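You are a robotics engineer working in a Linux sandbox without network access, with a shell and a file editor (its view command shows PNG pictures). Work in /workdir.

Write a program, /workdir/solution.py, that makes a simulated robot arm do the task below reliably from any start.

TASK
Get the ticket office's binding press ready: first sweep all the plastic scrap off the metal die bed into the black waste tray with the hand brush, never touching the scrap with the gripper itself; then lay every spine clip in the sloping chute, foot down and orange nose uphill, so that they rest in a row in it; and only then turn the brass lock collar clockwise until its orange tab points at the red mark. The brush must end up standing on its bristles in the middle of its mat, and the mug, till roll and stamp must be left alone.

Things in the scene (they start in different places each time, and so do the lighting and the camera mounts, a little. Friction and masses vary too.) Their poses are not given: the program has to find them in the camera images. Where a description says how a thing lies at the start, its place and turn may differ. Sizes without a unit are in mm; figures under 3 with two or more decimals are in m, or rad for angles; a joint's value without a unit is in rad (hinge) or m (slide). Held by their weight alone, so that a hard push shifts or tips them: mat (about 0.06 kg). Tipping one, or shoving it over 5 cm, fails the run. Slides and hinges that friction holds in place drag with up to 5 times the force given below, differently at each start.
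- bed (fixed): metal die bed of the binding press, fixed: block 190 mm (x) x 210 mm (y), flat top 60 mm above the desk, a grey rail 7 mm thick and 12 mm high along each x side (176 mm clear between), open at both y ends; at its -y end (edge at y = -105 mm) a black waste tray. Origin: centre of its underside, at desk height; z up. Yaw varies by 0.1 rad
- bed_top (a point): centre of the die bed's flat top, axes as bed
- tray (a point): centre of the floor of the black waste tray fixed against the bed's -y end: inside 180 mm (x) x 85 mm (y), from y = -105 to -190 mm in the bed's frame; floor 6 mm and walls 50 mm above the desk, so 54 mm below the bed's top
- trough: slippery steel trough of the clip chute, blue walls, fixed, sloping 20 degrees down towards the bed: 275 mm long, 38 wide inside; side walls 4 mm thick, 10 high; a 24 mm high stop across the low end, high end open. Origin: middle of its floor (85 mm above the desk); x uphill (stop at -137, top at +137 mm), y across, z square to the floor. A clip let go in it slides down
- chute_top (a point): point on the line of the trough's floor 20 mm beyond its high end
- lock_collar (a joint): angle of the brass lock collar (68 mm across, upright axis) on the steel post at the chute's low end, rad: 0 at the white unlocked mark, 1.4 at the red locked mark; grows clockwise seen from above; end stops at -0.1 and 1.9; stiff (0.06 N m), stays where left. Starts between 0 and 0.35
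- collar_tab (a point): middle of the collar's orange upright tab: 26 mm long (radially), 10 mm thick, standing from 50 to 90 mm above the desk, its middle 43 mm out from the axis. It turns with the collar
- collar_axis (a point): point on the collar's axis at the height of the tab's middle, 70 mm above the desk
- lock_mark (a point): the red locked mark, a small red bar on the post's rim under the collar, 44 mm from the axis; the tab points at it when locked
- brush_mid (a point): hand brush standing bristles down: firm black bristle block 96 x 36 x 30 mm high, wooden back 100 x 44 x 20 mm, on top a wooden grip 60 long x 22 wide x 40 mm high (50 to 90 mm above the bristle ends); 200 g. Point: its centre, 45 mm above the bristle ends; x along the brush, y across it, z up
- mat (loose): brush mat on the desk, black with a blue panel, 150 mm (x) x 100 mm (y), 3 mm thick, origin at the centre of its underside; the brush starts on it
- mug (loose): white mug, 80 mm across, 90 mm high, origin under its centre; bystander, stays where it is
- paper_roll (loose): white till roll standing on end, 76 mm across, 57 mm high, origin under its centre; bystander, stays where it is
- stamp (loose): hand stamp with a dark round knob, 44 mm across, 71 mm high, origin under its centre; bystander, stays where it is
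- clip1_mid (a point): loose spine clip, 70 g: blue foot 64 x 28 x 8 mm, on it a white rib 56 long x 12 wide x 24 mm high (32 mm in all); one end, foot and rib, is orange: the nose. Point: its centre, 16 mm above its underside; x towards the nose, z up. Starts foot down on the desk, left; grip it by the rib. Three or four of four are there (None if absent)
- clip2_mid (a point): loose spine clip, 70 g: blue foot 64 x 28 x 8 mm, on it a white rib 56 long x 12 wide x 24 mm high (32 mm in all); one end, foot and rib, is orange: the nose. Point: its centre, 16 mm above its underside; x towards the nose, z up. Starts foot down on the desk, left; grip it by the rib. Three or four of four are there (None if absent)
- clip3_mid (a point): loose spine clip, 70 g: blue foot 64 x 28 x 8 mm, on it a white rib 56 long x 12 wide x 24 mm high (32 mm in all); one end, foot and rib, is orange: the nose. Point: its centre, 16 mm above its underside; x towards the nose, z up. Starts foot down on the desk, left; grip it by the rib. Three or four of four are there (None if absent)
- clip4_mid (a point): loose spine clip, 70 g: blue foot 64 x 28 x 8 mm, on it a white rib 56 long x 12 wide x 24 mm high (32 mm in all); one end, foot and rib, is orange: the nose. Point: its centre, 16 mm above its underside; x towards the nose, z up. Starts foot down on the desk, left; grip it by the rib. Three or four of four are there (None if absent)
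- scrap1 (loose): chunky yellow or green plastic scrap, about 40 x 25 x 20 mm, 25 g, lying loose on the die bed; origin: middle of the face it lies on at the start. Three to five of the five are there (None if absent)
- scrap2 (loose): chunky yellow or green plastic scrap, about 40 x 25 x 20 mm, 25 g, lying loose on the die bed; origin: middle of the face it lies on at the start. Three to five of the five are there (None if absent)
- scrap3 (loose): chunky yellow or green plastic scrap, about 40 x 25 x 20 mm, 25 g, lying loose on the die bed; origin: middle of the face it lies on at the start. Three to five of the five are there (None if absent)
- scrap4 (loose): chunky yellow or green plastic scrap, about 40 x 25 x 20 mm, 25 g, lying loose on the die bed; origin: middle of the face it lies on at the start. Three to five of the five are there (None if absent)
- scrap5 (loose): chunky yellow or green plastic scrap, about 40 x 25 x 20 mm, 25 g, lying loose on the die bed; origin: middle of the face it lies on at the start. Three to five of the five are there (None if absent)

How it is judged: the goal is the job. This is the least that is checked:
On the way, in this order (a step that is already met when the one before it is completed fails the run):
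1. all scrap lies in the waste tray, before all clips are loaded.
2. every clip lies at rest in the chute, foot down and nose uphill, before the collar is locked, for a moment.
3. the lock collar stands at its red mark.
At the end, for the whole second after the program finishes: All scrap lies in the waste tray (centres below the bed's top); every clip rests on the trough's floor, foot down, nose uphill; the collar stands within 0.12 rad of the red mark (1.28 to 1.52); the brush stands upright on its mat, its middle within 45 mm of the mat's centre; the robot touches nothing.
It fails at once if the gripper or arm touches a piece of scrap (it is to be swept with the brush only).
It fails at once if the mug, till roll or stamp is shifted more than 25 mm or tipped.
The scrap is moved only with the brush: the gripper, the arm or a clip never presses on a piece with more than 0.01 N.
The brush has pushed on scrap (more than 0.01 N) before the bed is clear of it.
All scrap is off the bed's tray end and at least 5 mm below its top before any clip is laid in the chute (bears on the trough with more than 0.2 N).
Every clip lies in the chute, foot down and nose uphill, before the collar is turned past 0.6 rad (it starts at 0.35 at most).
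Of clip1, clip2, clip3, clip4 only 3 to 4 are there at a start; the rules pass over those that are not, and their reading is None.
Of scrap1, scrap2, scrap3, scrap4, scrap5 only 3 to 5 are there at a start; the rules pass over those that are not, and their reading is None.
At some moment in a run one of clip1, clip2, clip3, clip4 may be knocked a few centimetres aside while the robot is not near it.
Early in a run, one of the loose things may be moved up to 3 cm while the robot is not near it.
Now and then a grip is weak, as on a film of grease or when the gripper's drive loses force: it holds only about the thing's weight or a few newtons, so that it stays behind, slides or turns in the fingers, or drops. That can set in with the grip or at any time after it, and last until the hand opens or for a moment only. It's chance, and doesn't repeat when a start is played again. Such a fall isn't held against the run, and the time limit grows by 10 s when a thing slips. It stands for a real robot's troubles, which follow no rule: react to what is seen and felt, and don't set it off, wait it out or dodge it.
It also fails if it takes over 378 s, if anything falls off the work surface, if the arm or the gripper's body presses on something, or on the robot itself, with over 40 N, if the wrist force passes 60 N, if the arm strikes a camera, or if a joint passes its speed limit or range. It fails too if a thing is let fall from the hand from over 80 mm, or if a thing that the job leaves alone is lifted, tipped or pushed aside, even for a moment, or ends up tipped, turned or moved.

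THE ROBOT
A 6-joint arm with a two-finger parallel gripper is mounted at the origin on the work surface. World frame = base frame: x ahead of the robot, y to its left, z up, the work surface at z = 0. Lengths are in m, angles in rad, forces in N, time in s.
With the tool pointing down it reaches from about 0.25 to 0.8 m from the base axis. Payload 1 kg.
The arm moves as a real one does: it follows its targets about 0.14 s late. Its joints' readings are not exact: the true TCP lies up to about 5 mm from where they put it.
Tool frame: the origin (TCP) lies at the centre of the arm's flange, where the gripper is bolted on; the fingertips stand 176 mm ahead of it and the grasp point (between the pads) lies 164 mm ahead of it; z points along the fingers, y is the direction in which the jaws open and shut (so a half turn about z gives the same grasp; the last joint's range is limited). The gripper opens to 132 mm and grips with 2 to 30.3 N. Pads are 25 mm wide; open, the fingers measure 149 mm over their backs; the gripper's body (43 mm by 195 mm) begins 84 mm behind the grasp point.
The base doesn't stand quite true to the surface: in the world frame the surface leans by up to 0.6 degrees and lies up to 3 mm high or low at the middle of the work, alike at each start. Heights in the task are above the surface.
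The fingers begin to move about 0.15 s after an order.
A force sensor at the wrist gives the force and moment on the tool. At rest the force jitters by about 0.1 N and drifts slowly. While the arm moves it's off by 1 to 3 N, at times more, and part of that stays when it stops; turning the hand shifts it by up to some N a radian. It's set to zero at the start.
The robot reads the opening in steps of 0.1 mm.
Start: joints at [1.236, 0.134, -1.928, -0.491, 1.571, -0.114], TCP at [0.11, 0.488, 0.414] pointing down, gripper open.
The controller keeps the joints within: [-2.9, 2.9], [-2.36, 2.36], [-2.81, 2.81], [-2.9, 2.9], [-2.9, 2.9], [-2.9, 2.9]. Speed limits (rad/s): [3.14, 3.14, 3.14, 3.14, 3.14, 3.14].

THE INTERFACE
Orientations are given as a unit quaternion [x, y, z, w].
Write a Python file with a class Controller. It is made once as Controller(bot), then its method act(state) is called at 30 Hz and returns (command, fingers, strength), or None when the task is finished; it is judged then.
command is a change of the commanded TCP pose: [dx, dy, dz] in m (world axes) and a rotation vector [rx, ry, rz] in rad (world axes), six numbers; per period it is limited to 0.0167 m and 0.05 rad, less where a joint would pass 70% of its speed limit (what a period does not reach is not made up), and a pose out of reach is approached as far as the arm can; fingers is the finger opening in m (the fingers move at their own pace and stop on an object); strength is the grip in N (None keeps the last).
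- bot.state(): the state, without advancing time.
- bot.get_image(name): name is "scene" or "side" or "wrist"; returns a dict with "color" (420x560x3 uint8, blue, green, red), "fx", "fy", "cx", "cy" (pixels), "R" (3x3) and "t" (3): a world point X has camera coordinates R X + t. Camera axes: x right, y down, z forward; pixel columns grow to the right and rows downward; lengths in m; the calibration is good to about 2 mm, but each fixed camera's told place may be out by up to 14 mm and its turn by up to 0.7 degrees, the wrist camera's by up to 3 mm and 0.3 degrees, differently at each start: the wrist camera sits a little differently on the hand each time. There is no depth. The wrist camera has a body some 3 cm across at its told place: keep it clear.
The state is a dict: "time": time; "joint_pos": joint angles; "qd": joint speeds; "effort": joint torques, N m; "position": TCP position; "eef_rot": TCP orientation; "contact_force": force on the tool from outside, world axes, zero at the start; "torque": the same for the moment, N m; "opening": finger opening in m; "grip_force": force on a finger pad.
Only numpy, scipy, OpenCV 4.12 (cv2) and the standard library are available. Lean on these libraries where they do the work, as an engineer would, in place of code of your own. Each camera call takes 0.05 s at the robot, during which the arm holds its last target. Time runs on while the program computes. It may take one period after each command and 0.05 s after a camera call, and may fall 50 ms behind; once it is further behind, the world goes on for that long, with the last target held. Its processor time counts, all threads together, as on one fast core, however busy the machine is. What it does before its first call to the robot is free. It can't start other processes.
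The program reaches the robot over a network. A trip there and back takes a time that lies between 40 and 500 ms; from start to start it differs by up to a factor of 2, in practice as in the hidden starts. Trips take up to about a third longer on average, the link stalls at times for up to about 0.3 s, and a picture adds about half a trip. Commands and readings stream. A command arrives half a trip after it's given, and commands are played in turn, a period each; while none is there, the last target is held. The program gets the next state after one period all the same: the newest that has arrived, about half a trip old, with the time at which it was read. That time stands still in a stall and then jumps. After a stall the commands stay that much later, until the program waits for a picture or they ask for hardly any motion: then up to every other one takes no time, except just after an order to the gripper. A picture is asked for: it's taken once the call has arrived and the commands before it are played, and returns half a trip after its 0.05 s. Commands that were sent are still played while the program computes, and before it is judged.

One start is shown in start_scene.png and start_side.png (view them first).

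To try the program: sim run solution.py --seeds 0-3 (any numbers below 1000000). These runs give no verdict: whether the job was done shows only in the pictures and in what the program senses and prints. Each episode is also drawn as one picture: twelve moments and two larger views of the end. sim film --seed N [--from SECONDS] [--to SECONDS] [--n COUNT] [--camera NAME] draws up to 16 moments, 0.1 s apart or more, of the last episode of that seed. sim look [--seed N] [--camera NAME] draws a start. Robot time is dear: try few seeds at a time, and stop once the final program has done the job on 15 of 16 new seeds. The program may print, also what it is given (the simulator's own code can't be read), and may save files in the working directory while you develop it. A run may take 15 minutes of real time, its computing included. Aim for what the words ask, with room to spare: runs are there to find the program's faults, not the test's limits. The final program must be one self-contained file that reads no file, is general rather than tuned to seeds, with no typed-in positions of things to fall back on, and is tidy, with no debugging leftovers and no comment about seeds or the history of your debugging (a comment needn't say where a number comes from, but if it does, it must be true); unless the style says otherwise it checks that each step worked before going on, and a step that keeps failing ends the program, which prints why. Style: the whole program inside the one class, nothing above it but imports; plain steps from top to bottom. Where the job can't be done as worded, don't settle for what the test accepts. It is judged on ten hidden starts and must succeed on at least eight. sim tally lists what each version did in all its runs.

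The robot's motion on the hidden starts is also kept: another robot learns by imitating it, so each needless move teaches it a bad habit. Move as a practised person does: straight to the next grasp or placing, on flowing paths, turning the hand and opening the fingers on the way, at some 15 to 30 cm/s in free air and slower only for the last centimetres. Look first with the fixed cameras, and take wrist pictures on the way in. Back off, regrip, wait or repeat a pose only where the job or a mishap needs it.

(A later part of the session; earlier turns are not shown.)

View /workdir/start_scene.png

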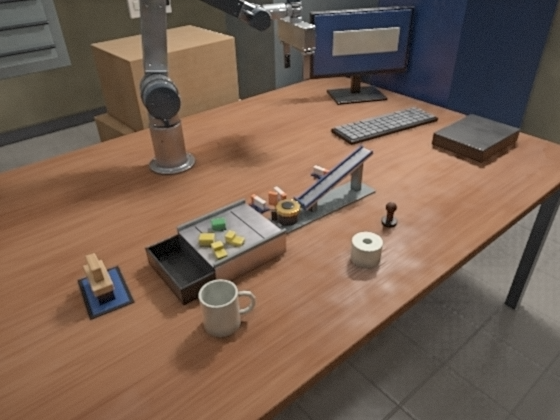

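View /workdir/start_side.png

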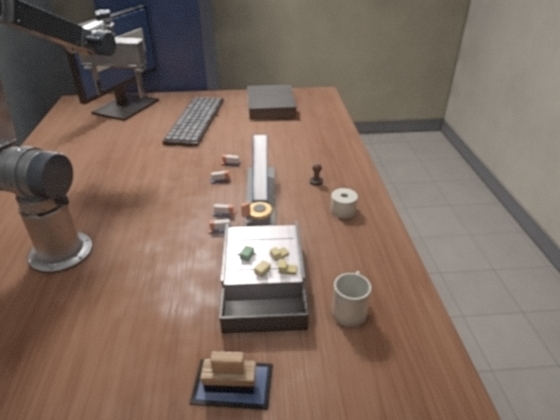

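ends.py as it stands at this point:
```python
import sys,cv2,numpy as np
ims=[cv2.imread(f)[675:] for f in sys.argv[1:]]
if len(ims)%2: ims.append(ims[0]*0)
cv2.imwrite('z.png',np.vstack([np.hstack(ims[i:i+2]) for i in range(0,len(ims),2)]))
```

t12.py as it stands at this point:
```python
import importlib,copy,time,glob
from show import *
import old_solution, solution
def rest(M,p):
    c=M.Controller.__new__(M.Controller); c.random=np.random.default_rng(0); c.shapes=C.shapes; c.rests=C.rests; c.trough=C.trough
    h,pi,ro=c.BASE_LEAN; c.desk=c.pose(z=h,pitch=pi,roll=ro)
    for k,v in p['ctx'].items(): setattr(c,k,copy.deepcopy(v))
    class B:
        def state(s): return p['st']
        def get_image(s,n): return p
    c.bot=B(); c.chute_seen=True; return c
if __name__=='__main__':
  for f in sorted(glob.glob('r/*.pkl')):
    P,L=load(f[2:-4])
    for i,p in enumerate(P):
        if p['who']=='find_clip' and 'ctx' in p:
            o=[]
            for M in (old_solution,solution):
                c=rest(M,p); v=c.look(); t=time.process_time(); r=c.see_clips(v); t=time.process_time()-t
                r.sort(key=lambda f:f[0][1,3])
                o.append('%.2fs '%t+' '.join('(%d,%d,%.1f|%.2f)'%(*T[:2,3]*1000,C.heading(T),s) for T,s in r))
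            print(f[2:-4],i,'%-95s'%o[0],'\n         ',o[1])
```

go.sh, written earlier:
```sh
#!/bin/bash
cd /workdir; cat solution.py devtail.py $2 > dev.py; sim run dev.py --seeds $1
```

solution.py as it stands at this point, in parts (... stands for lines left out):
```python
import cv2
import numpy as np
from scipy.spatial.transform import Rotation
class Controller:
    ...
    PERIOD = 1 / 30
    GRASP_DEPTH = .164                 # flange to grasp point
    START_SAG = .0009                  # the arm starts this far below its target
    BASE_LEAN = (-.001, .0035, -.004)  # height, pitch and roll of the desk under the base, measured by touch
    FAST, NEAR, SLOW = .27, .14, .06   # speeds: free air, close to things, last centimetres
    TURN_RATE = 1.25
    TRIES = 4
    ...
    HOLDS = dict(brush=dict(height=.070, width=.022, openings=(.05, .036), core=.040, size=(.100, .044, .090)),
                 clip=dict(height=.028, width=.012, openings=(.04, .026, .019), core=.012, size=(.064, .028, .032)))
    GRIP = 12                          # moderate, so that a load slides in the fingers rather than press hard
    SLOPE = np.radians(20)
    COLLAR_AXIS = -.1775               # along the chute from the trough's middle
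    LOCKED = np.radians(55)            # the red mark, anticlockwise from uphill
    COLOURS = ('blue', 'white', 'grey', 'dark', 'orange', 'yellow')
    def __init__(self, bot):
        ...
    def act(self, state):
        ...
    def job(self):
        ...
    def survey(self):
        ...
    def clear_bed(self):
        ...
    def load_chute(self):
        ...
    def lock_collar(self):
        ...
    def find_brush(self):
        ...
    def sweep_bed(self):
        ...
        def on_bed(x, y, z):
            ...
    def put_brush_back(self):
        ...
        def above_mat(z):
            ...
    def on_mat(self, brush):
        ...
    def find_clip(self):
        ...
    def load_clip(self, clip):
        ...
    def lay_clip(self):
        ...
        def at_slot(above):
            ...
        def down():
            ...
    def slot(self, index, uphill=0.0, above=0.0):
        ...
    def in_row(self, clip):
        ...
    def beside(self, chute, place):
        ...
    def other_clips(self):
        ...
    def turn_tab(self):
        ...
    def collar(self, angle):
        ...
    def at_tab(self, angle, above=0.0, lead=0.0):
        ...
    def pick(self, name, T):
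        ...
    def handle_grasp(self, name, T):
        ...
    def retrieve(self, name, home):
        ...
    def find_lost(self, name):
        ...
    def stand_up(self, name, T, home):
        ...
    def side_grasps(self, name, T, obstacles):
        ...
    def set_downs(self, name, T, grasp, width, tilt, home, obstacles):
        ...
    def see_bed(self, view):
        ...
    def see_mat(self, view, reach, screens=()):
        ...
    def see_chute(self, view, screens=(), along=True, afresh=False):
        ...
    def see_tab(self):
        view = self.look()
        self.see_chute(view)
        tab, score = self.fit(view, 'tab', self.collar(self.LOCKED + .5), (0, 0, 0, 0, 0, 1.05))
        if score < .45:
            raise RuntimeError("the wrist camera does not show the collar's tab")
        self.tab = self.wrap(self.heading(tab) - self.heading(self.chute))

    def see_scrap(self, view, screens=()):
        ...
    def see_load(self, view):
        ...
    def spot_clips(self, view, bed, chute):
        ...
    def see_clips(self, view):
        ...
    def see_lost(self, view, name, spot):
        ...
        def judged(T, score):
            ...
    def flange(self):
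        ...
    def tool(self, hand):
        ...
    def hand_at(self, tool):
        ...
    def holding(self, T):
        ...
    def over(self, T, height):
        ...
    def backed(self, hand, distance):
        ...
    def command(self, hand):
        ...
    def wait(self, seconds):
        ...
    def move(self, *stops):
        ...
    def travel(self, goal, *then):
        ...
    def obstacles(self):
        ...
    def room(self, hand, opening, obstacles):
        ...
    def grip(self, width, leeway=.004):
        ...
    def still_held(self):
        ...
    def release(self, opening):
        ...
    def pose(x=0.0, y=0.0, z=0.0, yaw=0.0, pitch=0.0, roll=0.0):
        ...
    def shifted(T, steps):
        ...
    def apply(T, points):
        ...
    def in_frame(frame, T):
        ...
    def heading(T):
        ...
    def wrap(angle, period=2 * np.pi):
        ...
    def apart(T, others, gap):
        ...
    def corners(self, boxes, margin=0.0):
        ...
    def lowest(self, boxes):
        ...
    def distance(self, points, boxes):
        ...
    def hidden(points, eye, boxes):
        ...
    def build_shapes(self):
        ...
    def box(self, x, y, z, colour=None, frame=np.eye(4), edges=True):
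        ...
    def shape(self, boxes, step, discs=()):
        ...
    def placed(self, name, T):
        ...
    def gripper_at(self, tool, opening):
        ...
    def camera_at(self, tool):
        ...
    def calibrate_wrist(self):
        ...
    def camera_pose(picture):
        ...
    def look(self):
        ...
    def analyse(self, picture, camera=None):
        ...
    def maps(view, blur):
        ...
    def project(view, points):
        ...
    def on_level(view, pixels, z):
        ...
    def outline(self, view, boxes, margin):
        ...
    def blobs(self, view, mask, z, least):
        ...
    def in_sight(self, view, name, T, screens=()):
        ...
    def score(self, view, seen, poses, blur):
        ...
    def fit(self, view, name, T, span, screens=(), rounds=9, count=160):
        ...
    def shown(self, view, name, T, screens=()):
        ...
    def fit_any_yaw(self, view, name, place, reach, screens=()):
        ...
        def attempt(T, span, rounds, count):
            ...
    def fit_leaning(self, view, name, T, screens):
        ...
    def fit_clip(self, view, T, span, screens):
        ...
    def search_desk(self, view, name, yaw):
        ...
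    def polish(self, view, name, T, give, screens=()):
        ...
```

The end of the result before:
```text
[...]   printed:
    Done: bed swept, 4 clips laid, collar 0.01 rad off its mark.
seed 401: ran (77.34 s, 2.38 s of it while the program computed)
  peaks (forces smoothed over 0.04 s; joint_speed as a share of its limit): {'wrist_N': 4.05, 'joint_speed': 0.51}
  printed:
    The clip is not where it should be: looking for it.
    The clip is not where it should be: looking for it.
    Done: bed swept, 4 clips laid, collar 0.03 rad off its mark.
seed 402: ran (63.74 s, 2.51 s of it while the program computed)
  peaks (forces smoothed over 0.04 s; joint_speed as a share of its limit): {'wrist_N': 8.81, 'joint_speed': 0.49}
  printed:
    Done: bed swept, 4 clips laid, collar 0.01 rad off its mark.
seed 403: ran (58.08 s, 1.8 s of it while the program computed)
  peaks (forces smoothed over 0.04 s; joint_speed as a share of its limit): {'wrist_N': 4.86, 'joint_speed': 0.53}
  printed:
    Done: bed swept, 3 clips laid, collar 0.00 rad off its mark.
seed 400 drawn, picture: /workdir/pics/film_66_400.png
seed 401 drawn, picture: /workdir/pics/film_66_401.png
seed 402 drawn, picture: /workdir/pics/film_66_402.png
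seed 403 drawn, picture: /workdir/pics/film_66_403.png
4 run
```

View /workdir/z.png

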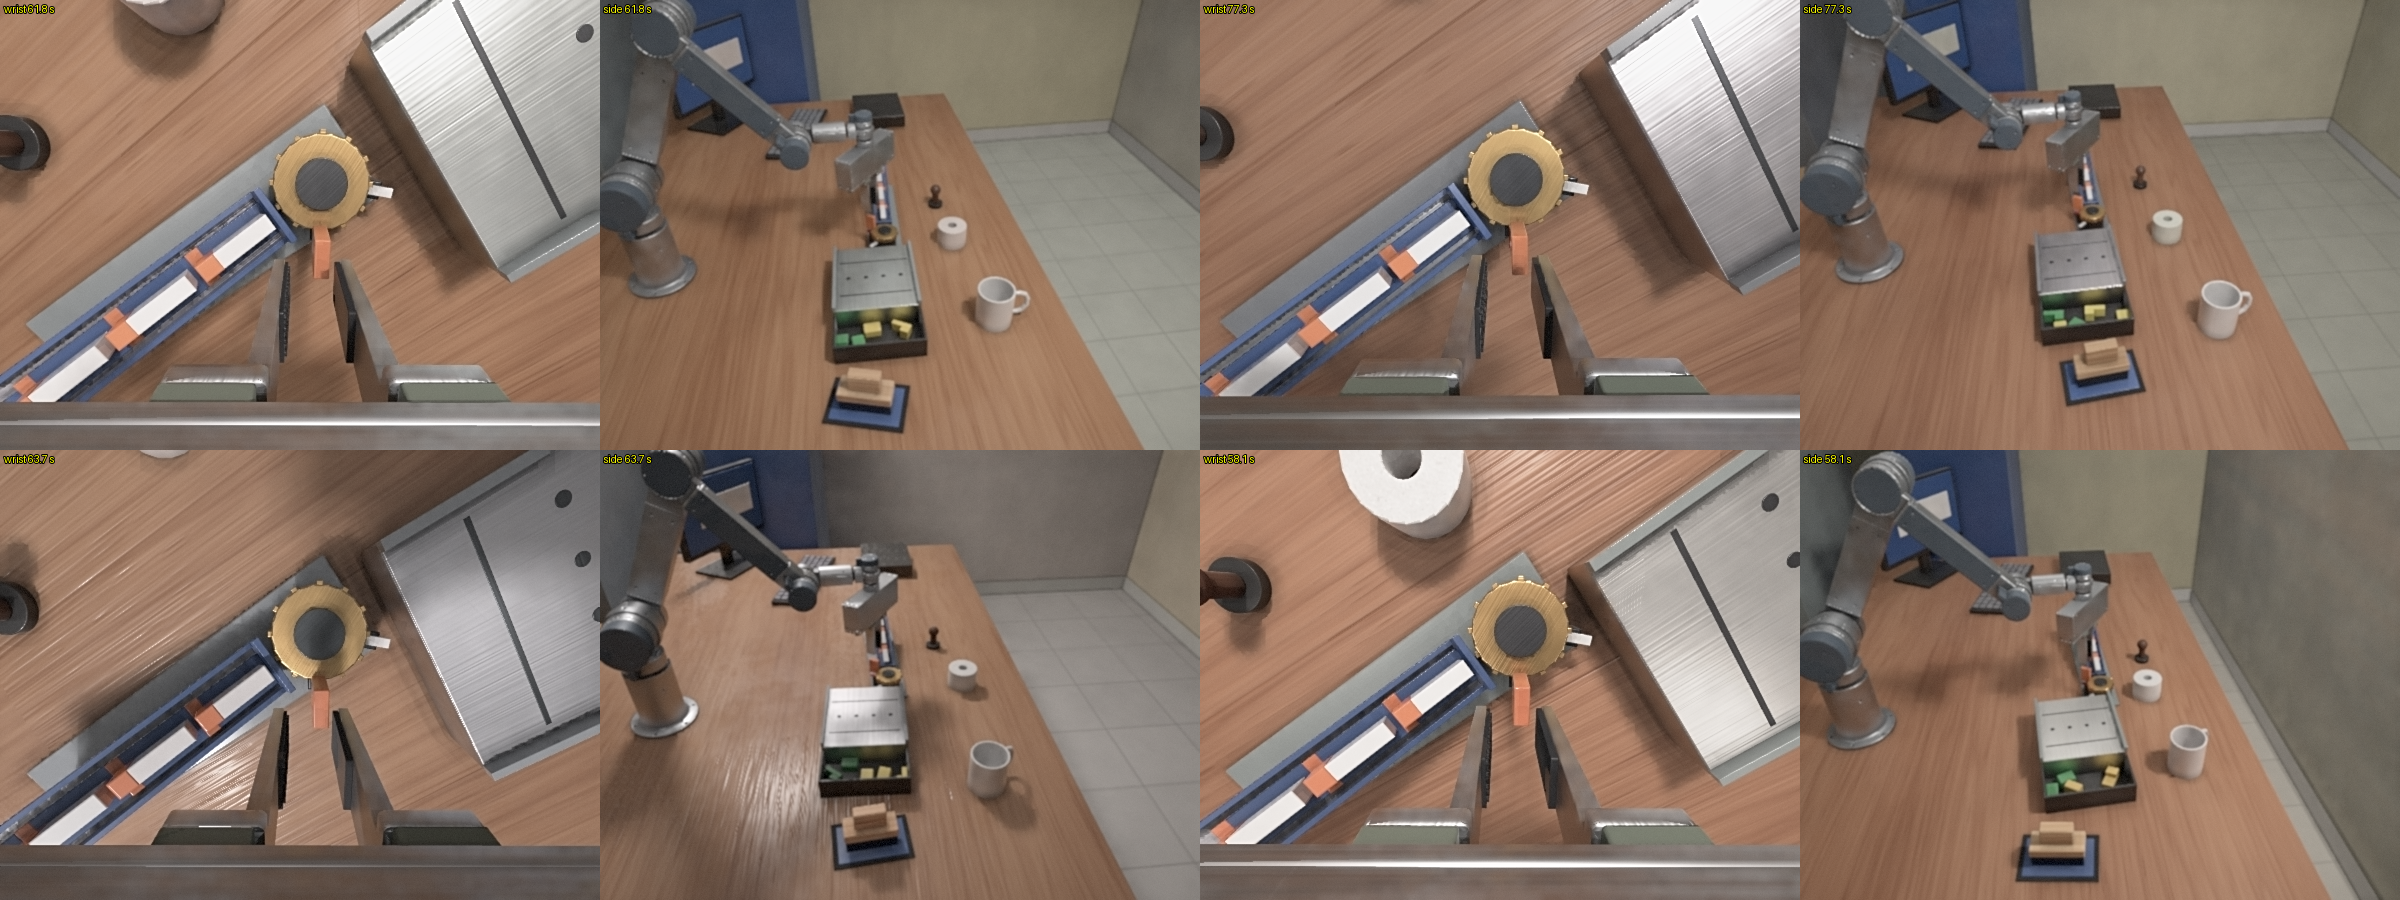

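```bash
cd /workdir && sim film --seed 401 --from 22 --to 70 --n 16 --camera wrist; cp $(ls -t pics/part_* | head -1) z1.png; sim run solution.py --seeds 404-407; python3 ends.py $(ls pics/film_*_40[4-7].png)
```

View /workdir/z1.png

View /workdir/z.png

```text
picture: /workdir/pics/part_7_401.png
seed 404: ran (62.85 s, 2.48 s of it while the program computed)
  peaks (forces smoothed over 0.04 s; joint_speed as a share of its limit): {'wrist_N': 4.4, 'joint_speed': 0.53}
  printed:
    Done: bed swept, 4 clips laid, collar 0.04 rad off its mark.
seed 405: ran (56.95 s, 1.78 s of it while the program computed)
  peaks (forces smoothed over 0.04 s; joint_speed as a share of its limit): {'wrist_N': 9.25, 'joint_speed': 0.47}
  printed:
    Done: bed swept, 3 clips laid, collar 0.05 rad off its mark.
seed 406: ran (60.81 s, 2.29 s of it while the program computed)
  peaks (forces smoothed over 0.04 s; joint_speed as a share of its limit): {'wrist_N': 6.68, 'joint_speed': 0.46}
  printed:
    Done: bed swept, 4 clips laid, collar 0.04 rad off its mark.
seed 407: ran (51.28 s, 1.63 s of it while the program computed)
  peaks (forces smoothed over 0.04 s; joint_speed as a share of its limit): {'wrist_N': 9.03, 'joint_speed': 0.46}
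  printed:
    Done: bed swept, 3 clips laid, collar 0.02 rad off its mark.
seed 404 drawn, picture: /workdir/pics/film_70_404.png
seed 405 drawn, picture: /workdir/pics/film_70_405.png
seed 406 drawn, picture: /workdir/pics/film_70_406.png
seed 407 drawn, picture: /workdir/pics/film_70_407.png
4 run
```

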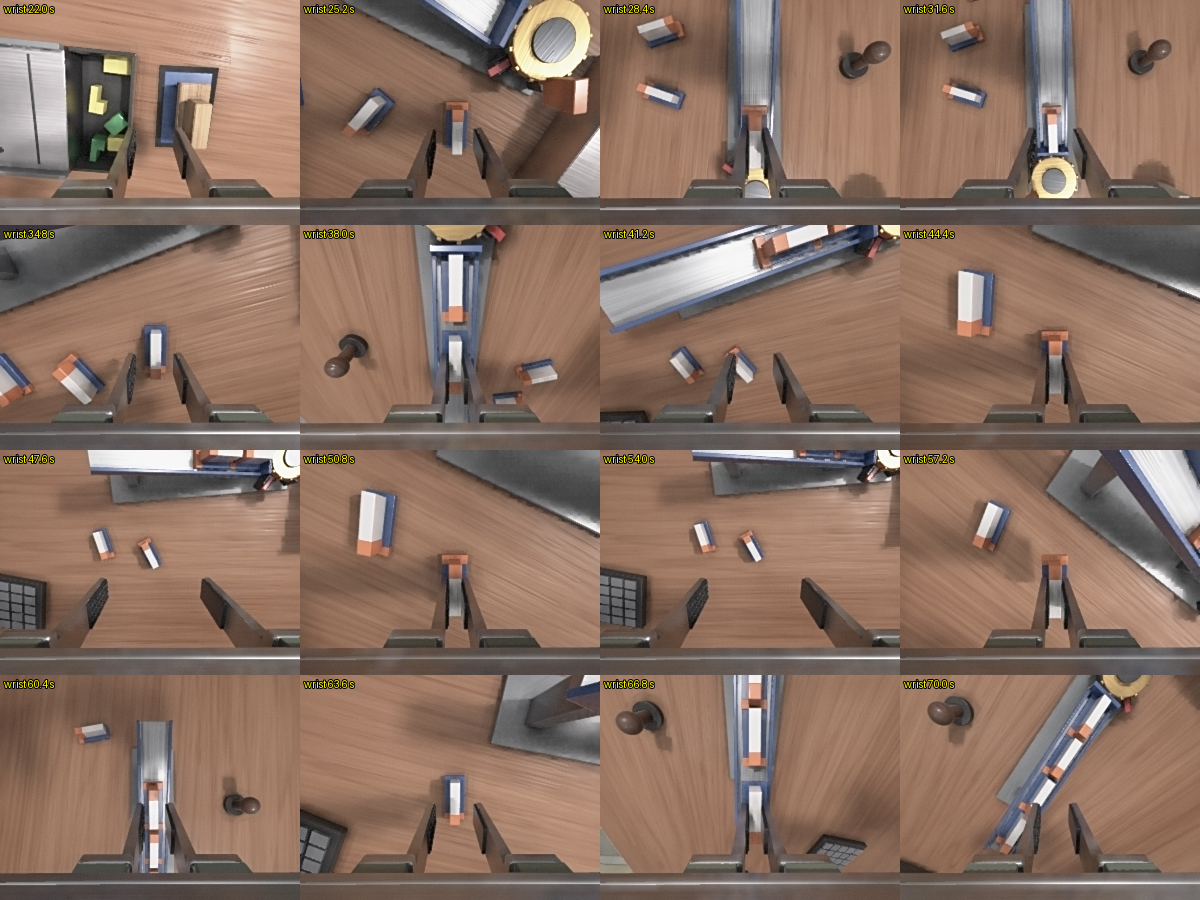

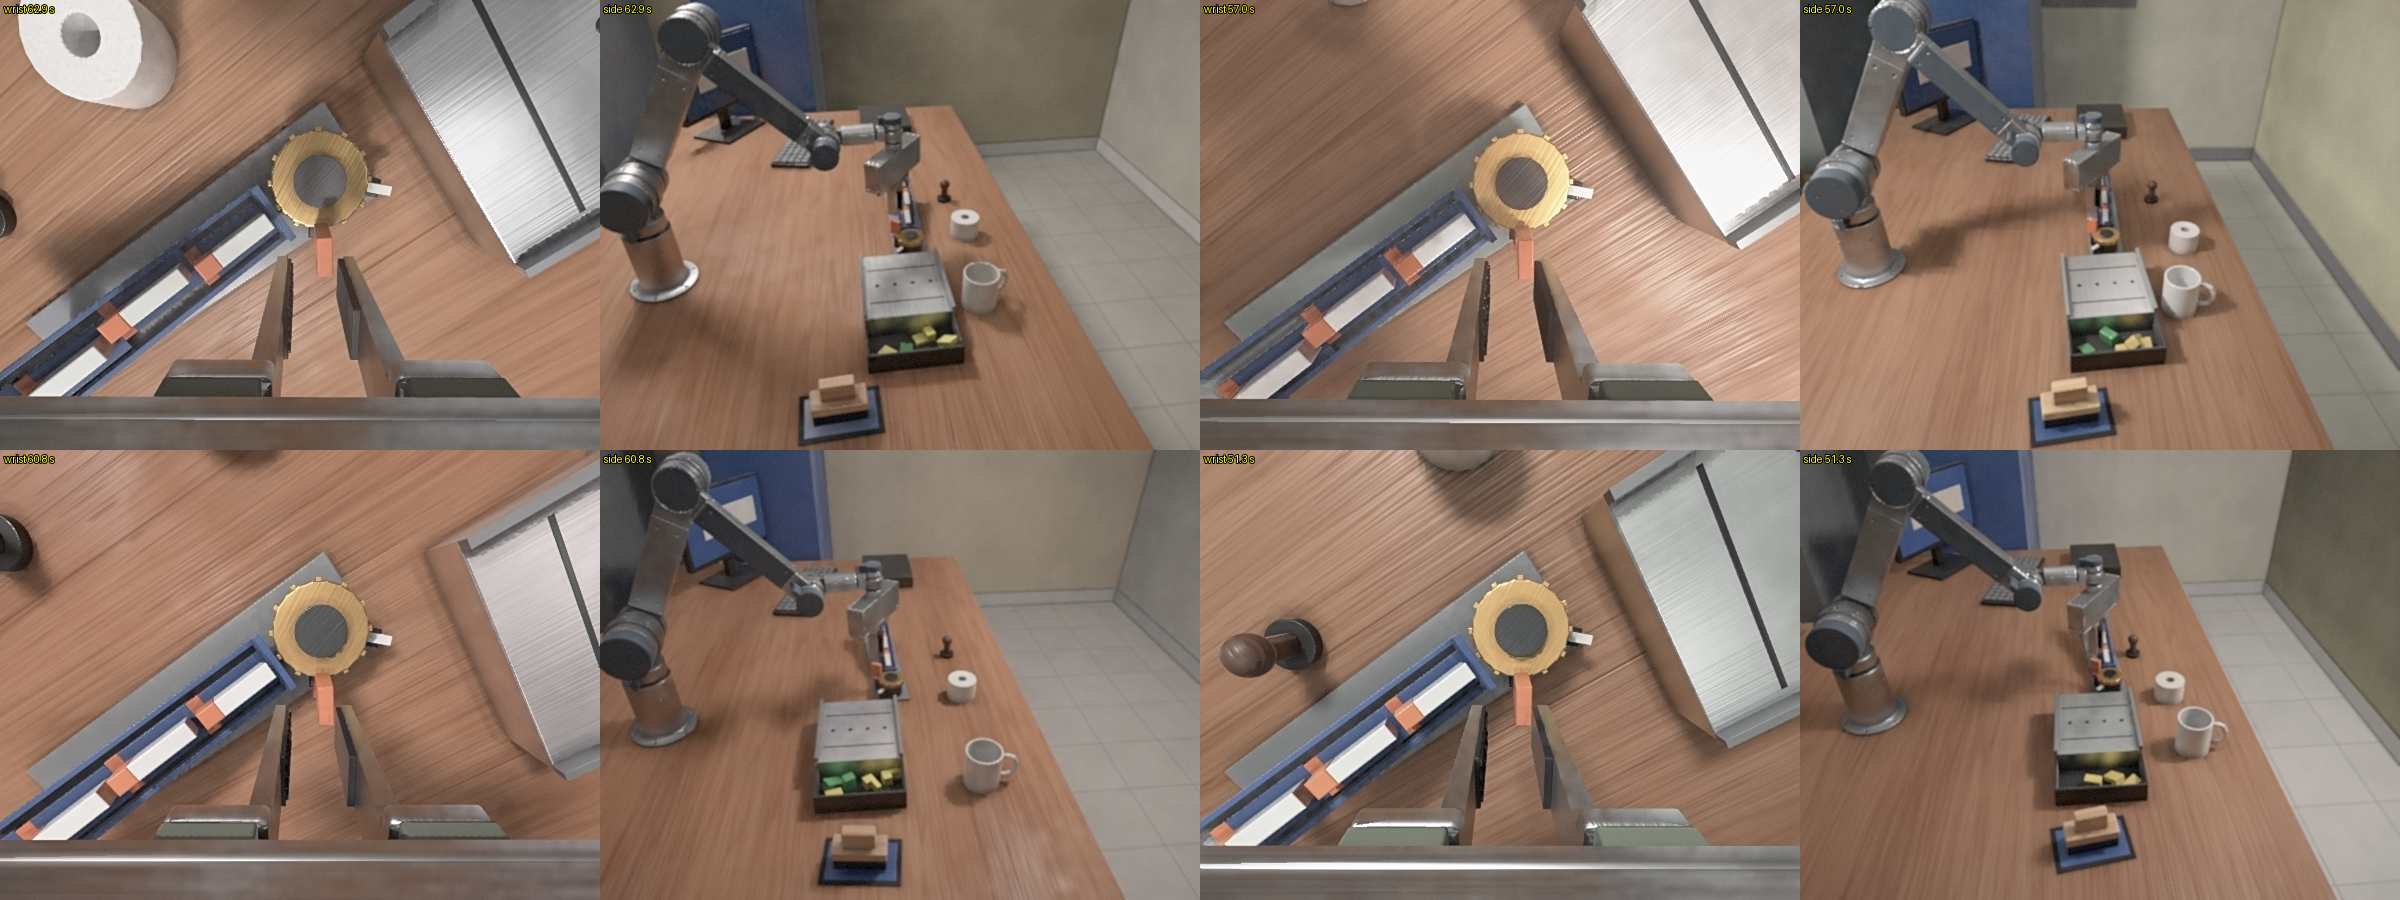

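```bash
cd /workdir && sim run solution.py --seeds 408-411; python3 ends.py $(ls pics/film_*_40[89].png pics/film_*_41[01].png)
```

View /workdir/z.png

```text
seed 408: ran (54.06 s, 1.88 s of it while the program computed)
  peaks (forces smoothed over 0.04 s; joint_speed as a share of its limit): {'wrist_N': 7.13, 'joint_speed': 0.51}
  printed:
    Done: bed swept, 3 clips laid, collar 0.00 rad off its mark.
seed 409: ran (60.83 s, 2.25 s of it while the program computed)
  peaks (forces smoothed over 0.04 s; joint_speed as a share of its limit): {'wrist_N': 5.23, 'joint_speed': 0.49}
  printed:
    Done: bed swept, 4 clips laid, collar 0.02 rad off its mark.
seed 410: ran (55.53 s, 1.97 s of it while the program computed)
  peaks (forces smoothed over 0.04 s; joint_speed as a share of its limit): {'wrist_N': 6.29, 'joint_speed': 0.52}
  printed:
    Done: bed swept, 3 clips laid, collar 0.03 rad off its mark.
seed 411: ran (67.05 s, 2.16 s of it while the program computed)
  peaks (forces smoothed over 0.04 s; joint_speed as a share of its limit): {'wrist_N': 7.89, 'joint_speed': 0.49}
  printed:
    Done: bed swept, 4 clips laid, collar 0.05 rad off its mark.
seed 408 drawn, picture: /workdir/pics/film_74_408.png
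seed 409 drawn, picture: /workdir/pics/film_74_409.png
seed 410 drawn, picture: /workdir/pics/film_74_410.png
seed 411 drawn, picture: /workdir/pics/film_74_411.png
4 run
```

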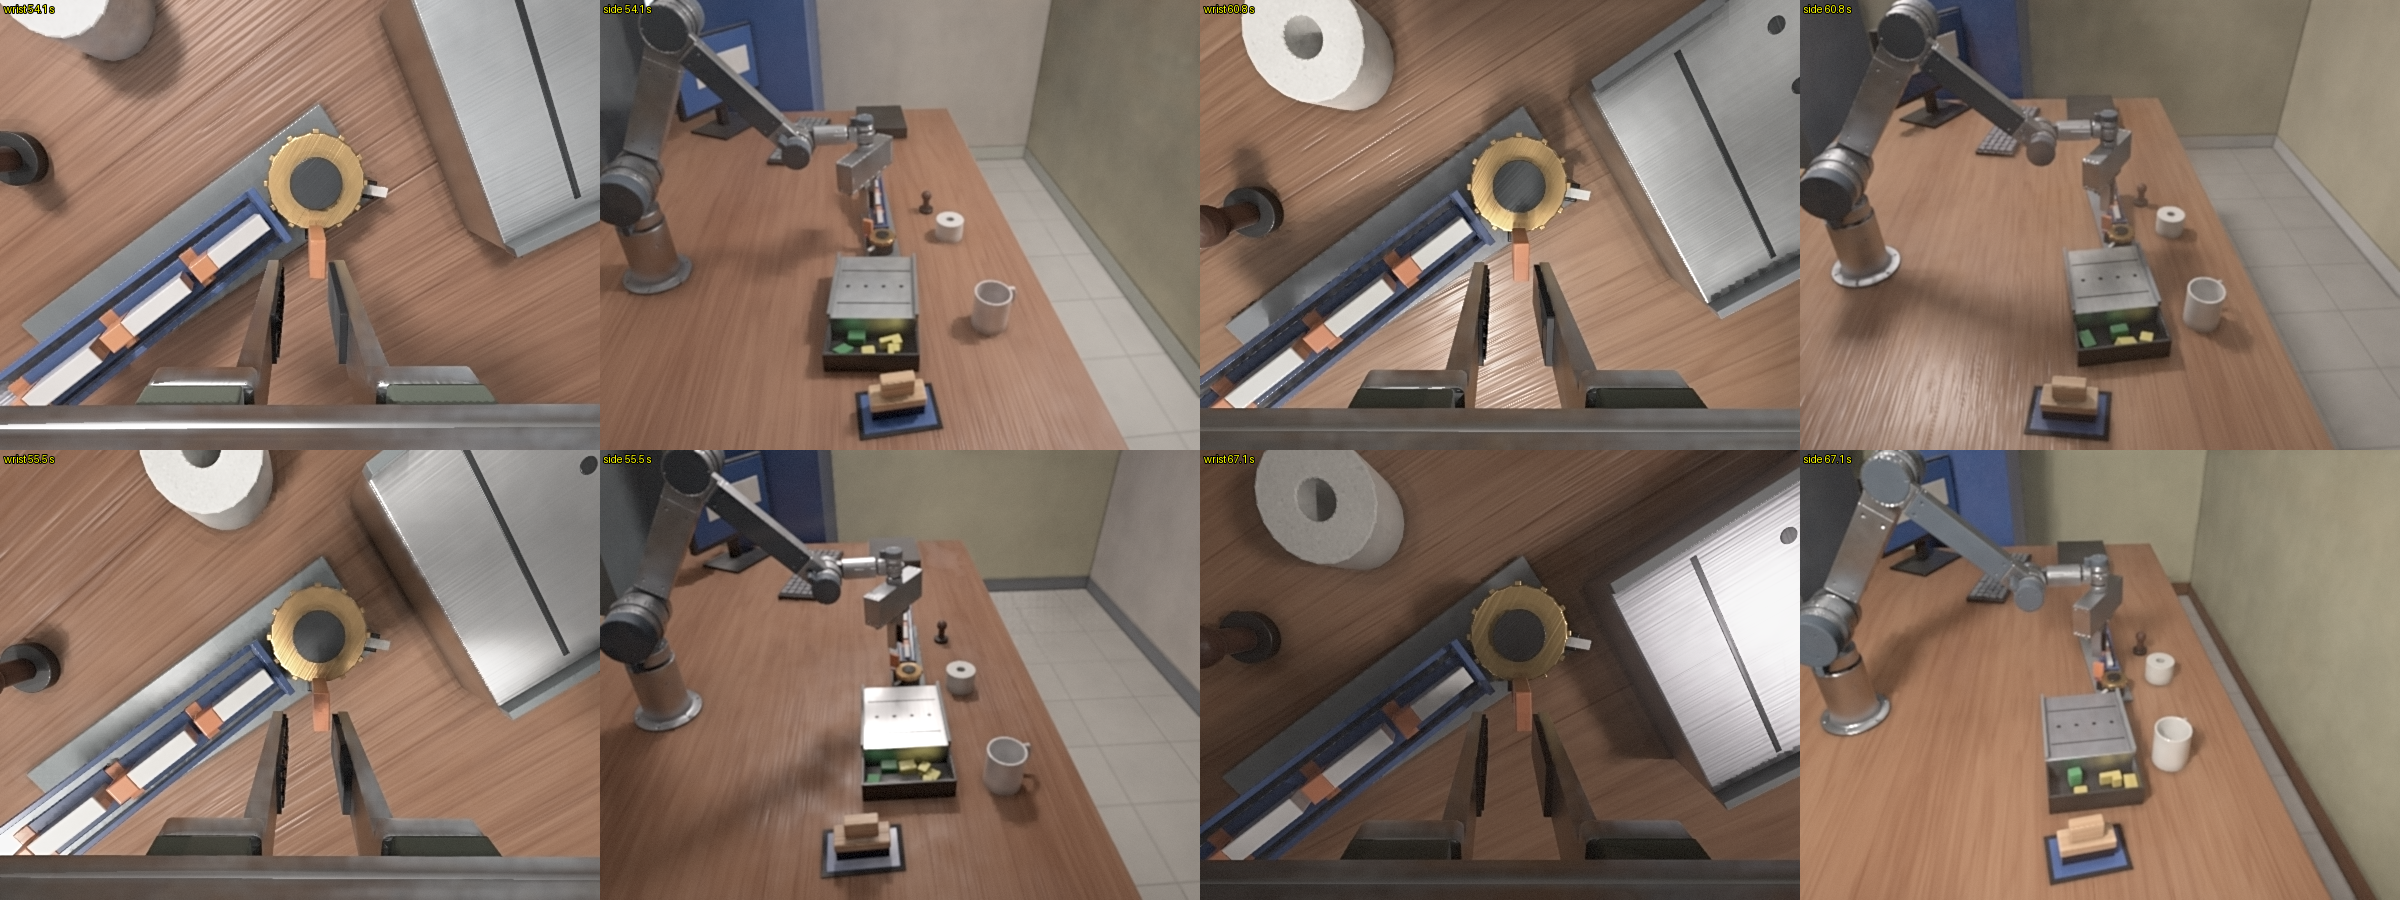

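```bash
cd /workdir && sim run solution.py --seeds 412-415; python3 ends.py $(ls pics/film_*_41[2-5].png)
```

View /workdir/z.png

```text
seed 412: ran (55.28 s, 1.99 s of it while the program computed)
  peaks (forces smoothed over 0.04 s; joint_speed as a share of its limit): {'wrist_N': 5.97, 'joint_speed': 0.5}
  printed:
    Done: bed swept, 3 clips laid, collar 0.02 rad off its mark.
seed 413: ran (52.68 s, 1.74 s of it while the program computed)
  peaks (forces smoothed over 0.04 s; joint_speed as a share of its limit): {'wrist_N': 6.36, 'joint_speed': 0.52}
  printed:
    Stopped: the wrist camera does not show the collar's tab
seed 414: ran (64.46 s, 1.93 s of it while the program computed)
  peaks (forces smoothed over 0.04 s; joint_speed as a share of its limit): {'wrist_N': 11.4, 'joint_speed': 0.47}
  printed:
    Done: bed swept, 4 clips laid, collar 0.03 rad off its mark.
seed 415: ran (66.68 s, 2.29 s of it while the program computed)
  peaks (forces smoothed over 0.04 s; joint_speed as a share of its limit): {'wrist_N': 6.08, 'joint_speed': 0.49}
  printed:
    Done: bed swept, 4 clips laid, collar 0.01 rad off its mark.
seed 412 drawn, picture: /workdir/pics/film_78_412.png
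seed 413 drawn, picture: /workdir/pics/film_78_413.png
seed 414 drawn, picture: /workdir/pics/film_78_414.png
seed 415 drawn, picture: /workdir/pics/film_78_415.png
4 run
```

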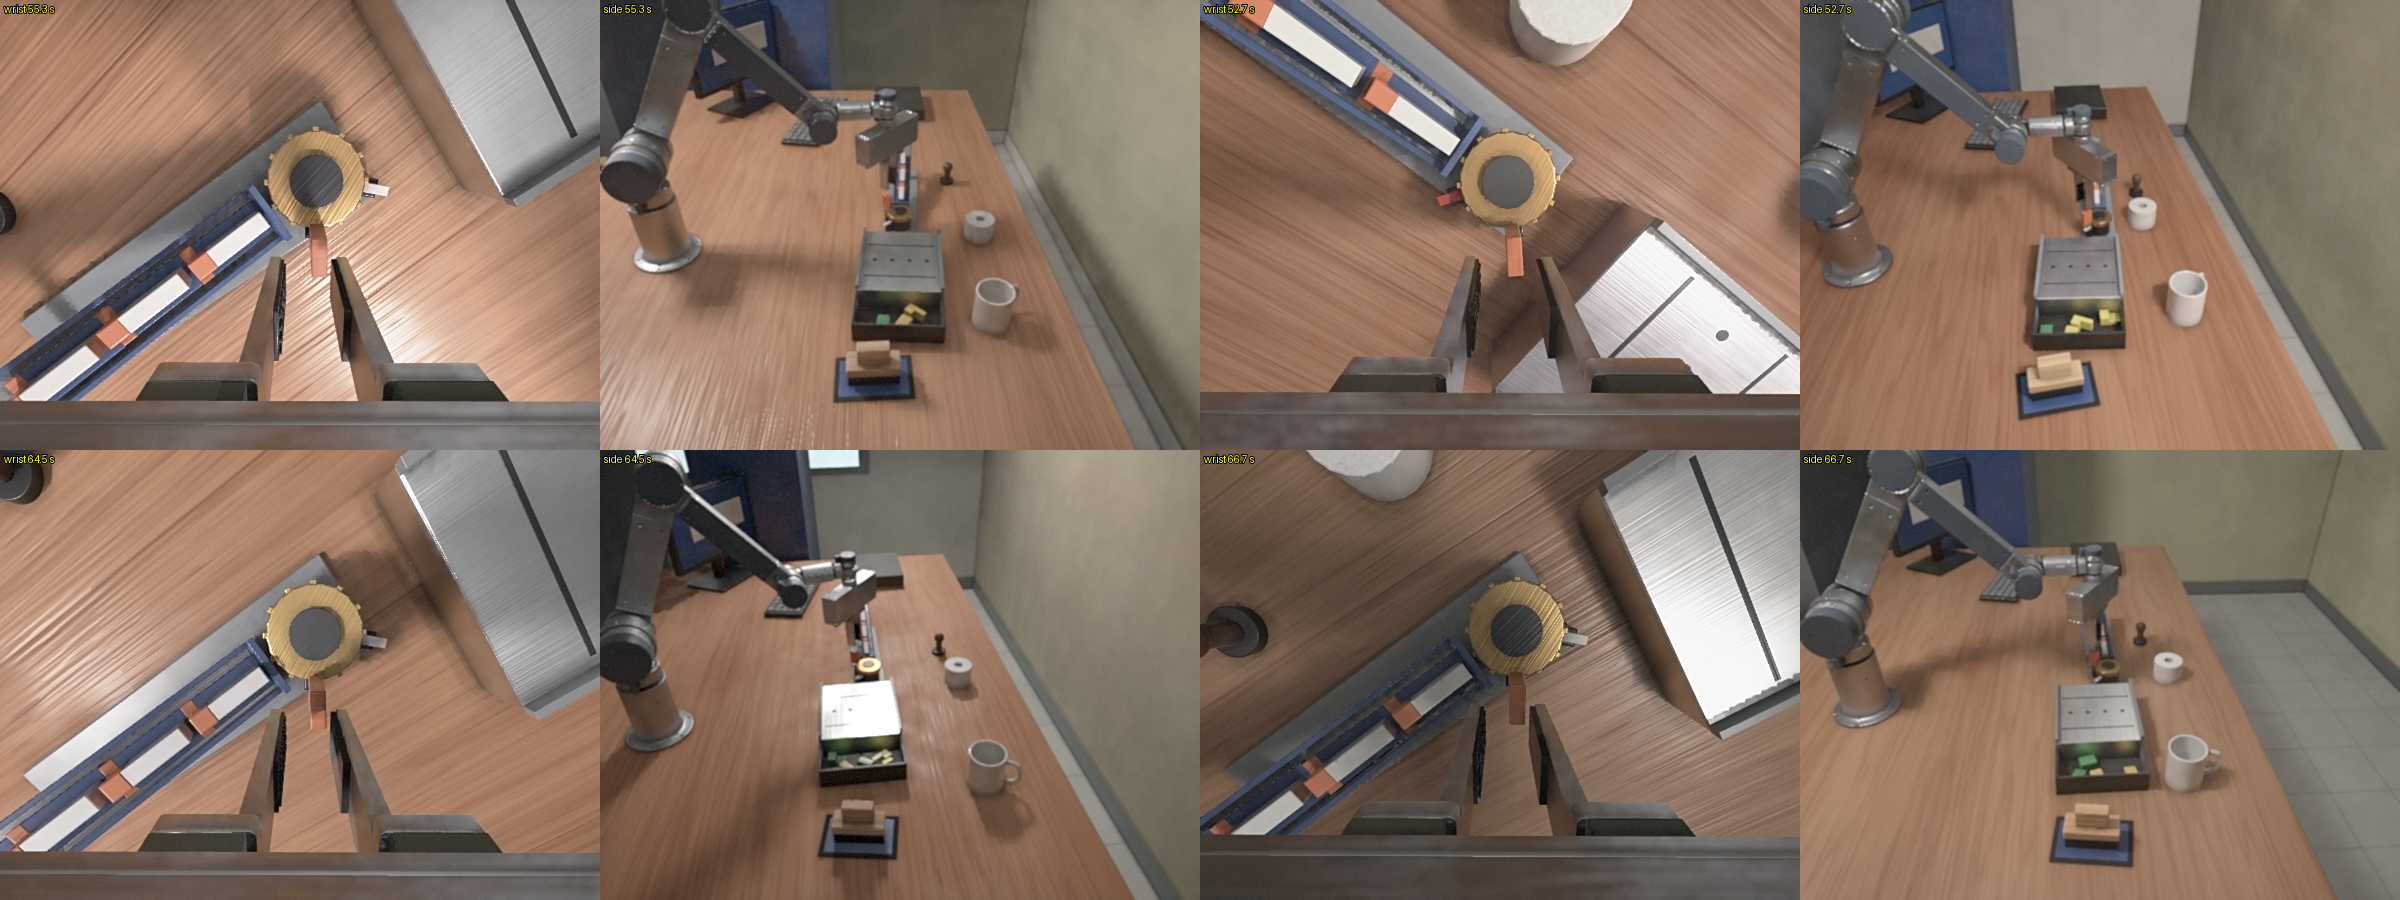

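```bash
cd /workdir && cp solution.py v_15of16.py; ./go.sh 413; T=$(ls -t r | head -1); python3 show.py ${T%.pkl} fn | tail -4
```

```text
seed 413: ran (62.83 s, 2.24 s of it while the program computed)
  peaks (forces smoothed over 0.04 s; joint_speed as a share of its limit): {'wrist_N': 11.4, 'joint_speed': 0.53}
  printed:
    tag 1.1787
    The brush is not where it should be: looking for it.
    lost brush 0.4s (array([ 0.469, -0.38 ,  0.003]), array([0., 0., 1.])) 0.65
    Done: bed swept, 3 clips laid, collar 0.01 rad off its mark.
seed 413 drawn, picture: /workdir/pics/film_79_413.png
1 run
14 53.4 wrist lay_clip clip 616.2 269.9 92.8 1.50 s0.73 | chute 614.8 248.6 0.0 1.51 s0.77
15 54.2 side job 
16 57.1 wrist see_tab chute 614.7 247.0 0.0 1.51 s0.76 | tab 604.4 69.8 0.0 -2.48 s0.68
17 61.3 wrist see_tab chute 614.5 247.1 0.0 1.51 s0.76 | tab 603.6 70.2 0.0 2.48 s0.72
```

```bash
cd /workdir && cat > t20.py <<'E'
from t12 import *
bad={'old':0,'new':0}; n=0; tt=0
for f in sorted(glob.glob('r/*.pkl')):
    P,L=load(f[2:-4])
    for i,p in enumerate(P):
        if p['who']=='see_tab' and 'ctx' in p and len(p['fits'])>1:
            c=rest(solution,p); v=c.look(); c.see_chute(v); tr=p['fits'][-1][2]; b=[0,0]; w=[]
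            for k in range(15):
                T,s=c.fit(v,'tab',c.collar(c.LOCKED+.5),(0,0,0,0,0,1.05)); e=abs(c.wrap(c.heading(T)-c.heading(tr)))>.04 or s<.45; b[0]+=e
                if e: w.append((round(c.wrap(c.heading(T)-c.heading(tr)),2),round(s,2)))
                t=time.process_time(); T,s=max((c.fit(v,'tab',c.collar(c.LOCKED+a),(0,0,0,0,0,.2),rounds=6,count=30) for a in np.arange(-.3,1.6,.25)),key=lambda f:f[1]); tt=time.process_time()-t
                b[1]+=abs(c.wrap(c.heading(T)-c.heading(tr)))>.04 or s<.45
            n+=15; bad['old']+=b[0]; bad['new']+=b[1]
            if any(b): print(f,i,b,w[:4],round(c.shown(v,'tab',c.collar(c.LOCKED+.5)),2))
print(n,bad,tt)
E
OMP_NUM_THREADS=1 python3 t20.py
```

```text
r/1.1787.pkl 16 [np.int64(3), np.int64(0)] [(np.float64(0.22), np.float64(0.44)), (np.float64(0.22), np.float64(0.44)), (np.float64(0.22), np.float64(0.44))] 0.97
705 {'old': np.int64(3), 'new': np.int64(0)} 0.020821465999997457
```

```bash
cd /workdir && python3 - <<'E'
s=open('solution.py').read()
s=s.replace("""        tab, score = self.fit(view, 'tab', self.collar(self.LOCKED + .5), (0, 0, 0, 0, 0, 1.05))
""","""        fits = [self.fit(view, 'tab', self.collar(self.LOCKED + angle), (0, 0, 0, 0, 0, .2), rounds=6, count=30)
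                for angle in np.arange(-.3, 1.6, .25)]
        tab, score = max(fits, key=lambda f: f[1])
""")
open('solution.py','w').write(s)
E
awk 'length>120' solution.py; md5sum solution.py; sim run solution.py --seeds 500-503; python3 ends.py $(ls pics/film_*_50[0-3].png)
```

View /workdir/z.png

```text
a603e101e270b4df20467c99aee0d937  solution.py
seed 500: ran (55.28 s, 1.87 s of it while the program computed)
  peaks (forces smoothed over 0.04 s; joint_speed as a share of its limit): {'wrist_N': 10.25, 'joint_speed': 0.49}
  printed:
    Done: bed swept, 3 clips laid, collar 0.02 rad off its mark.
seed 501: ran (63.0 s, 2.23 s of it while the program computed)
  peaks (forces smoothed over 0.04 s; joint_speed as a share of its limit): {'wrist_N': 7.77, 'joint_speed': 0.51}
  printed:
    Done: bed swept, 4 clips laid, collar 0.01 rad off its mark.
seed 502: ran (59.58 s, 2.12 s of it while the program computed)
  peaks (forces smoothed over 0.04 s; joint_speed as a share of its limit): {'wrist_N': 5.04, 'joint_speed': 0.48}
  printed:
    The clip is not where it should be: looking for it.
    Done: bed swept, 3 clips laid, collar 0.00 rad off its mark.
seed 503: ran (52.3 s, 1.84 s of it while the program computed)
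  peaks (forces smoothed over 0.04 s; joint_speed as a share of its limit): {'wrist_N': 9.44, 'joint_speed': 0.52}
  printed:
    Done: bed swept, 3 clips laid, collar 0.03 rad off its mark.
seed 500 drawn, picture: /workdir/pics/film_83_500.png
seed 501 drawn, picture: /workdir/pics/film_83_501.png
seed 502 drawn, picture: /workdir/pics/film_83_502.png
seed 503 drawn, picture: /workdir/pics/film_83_503.png
4 run
```

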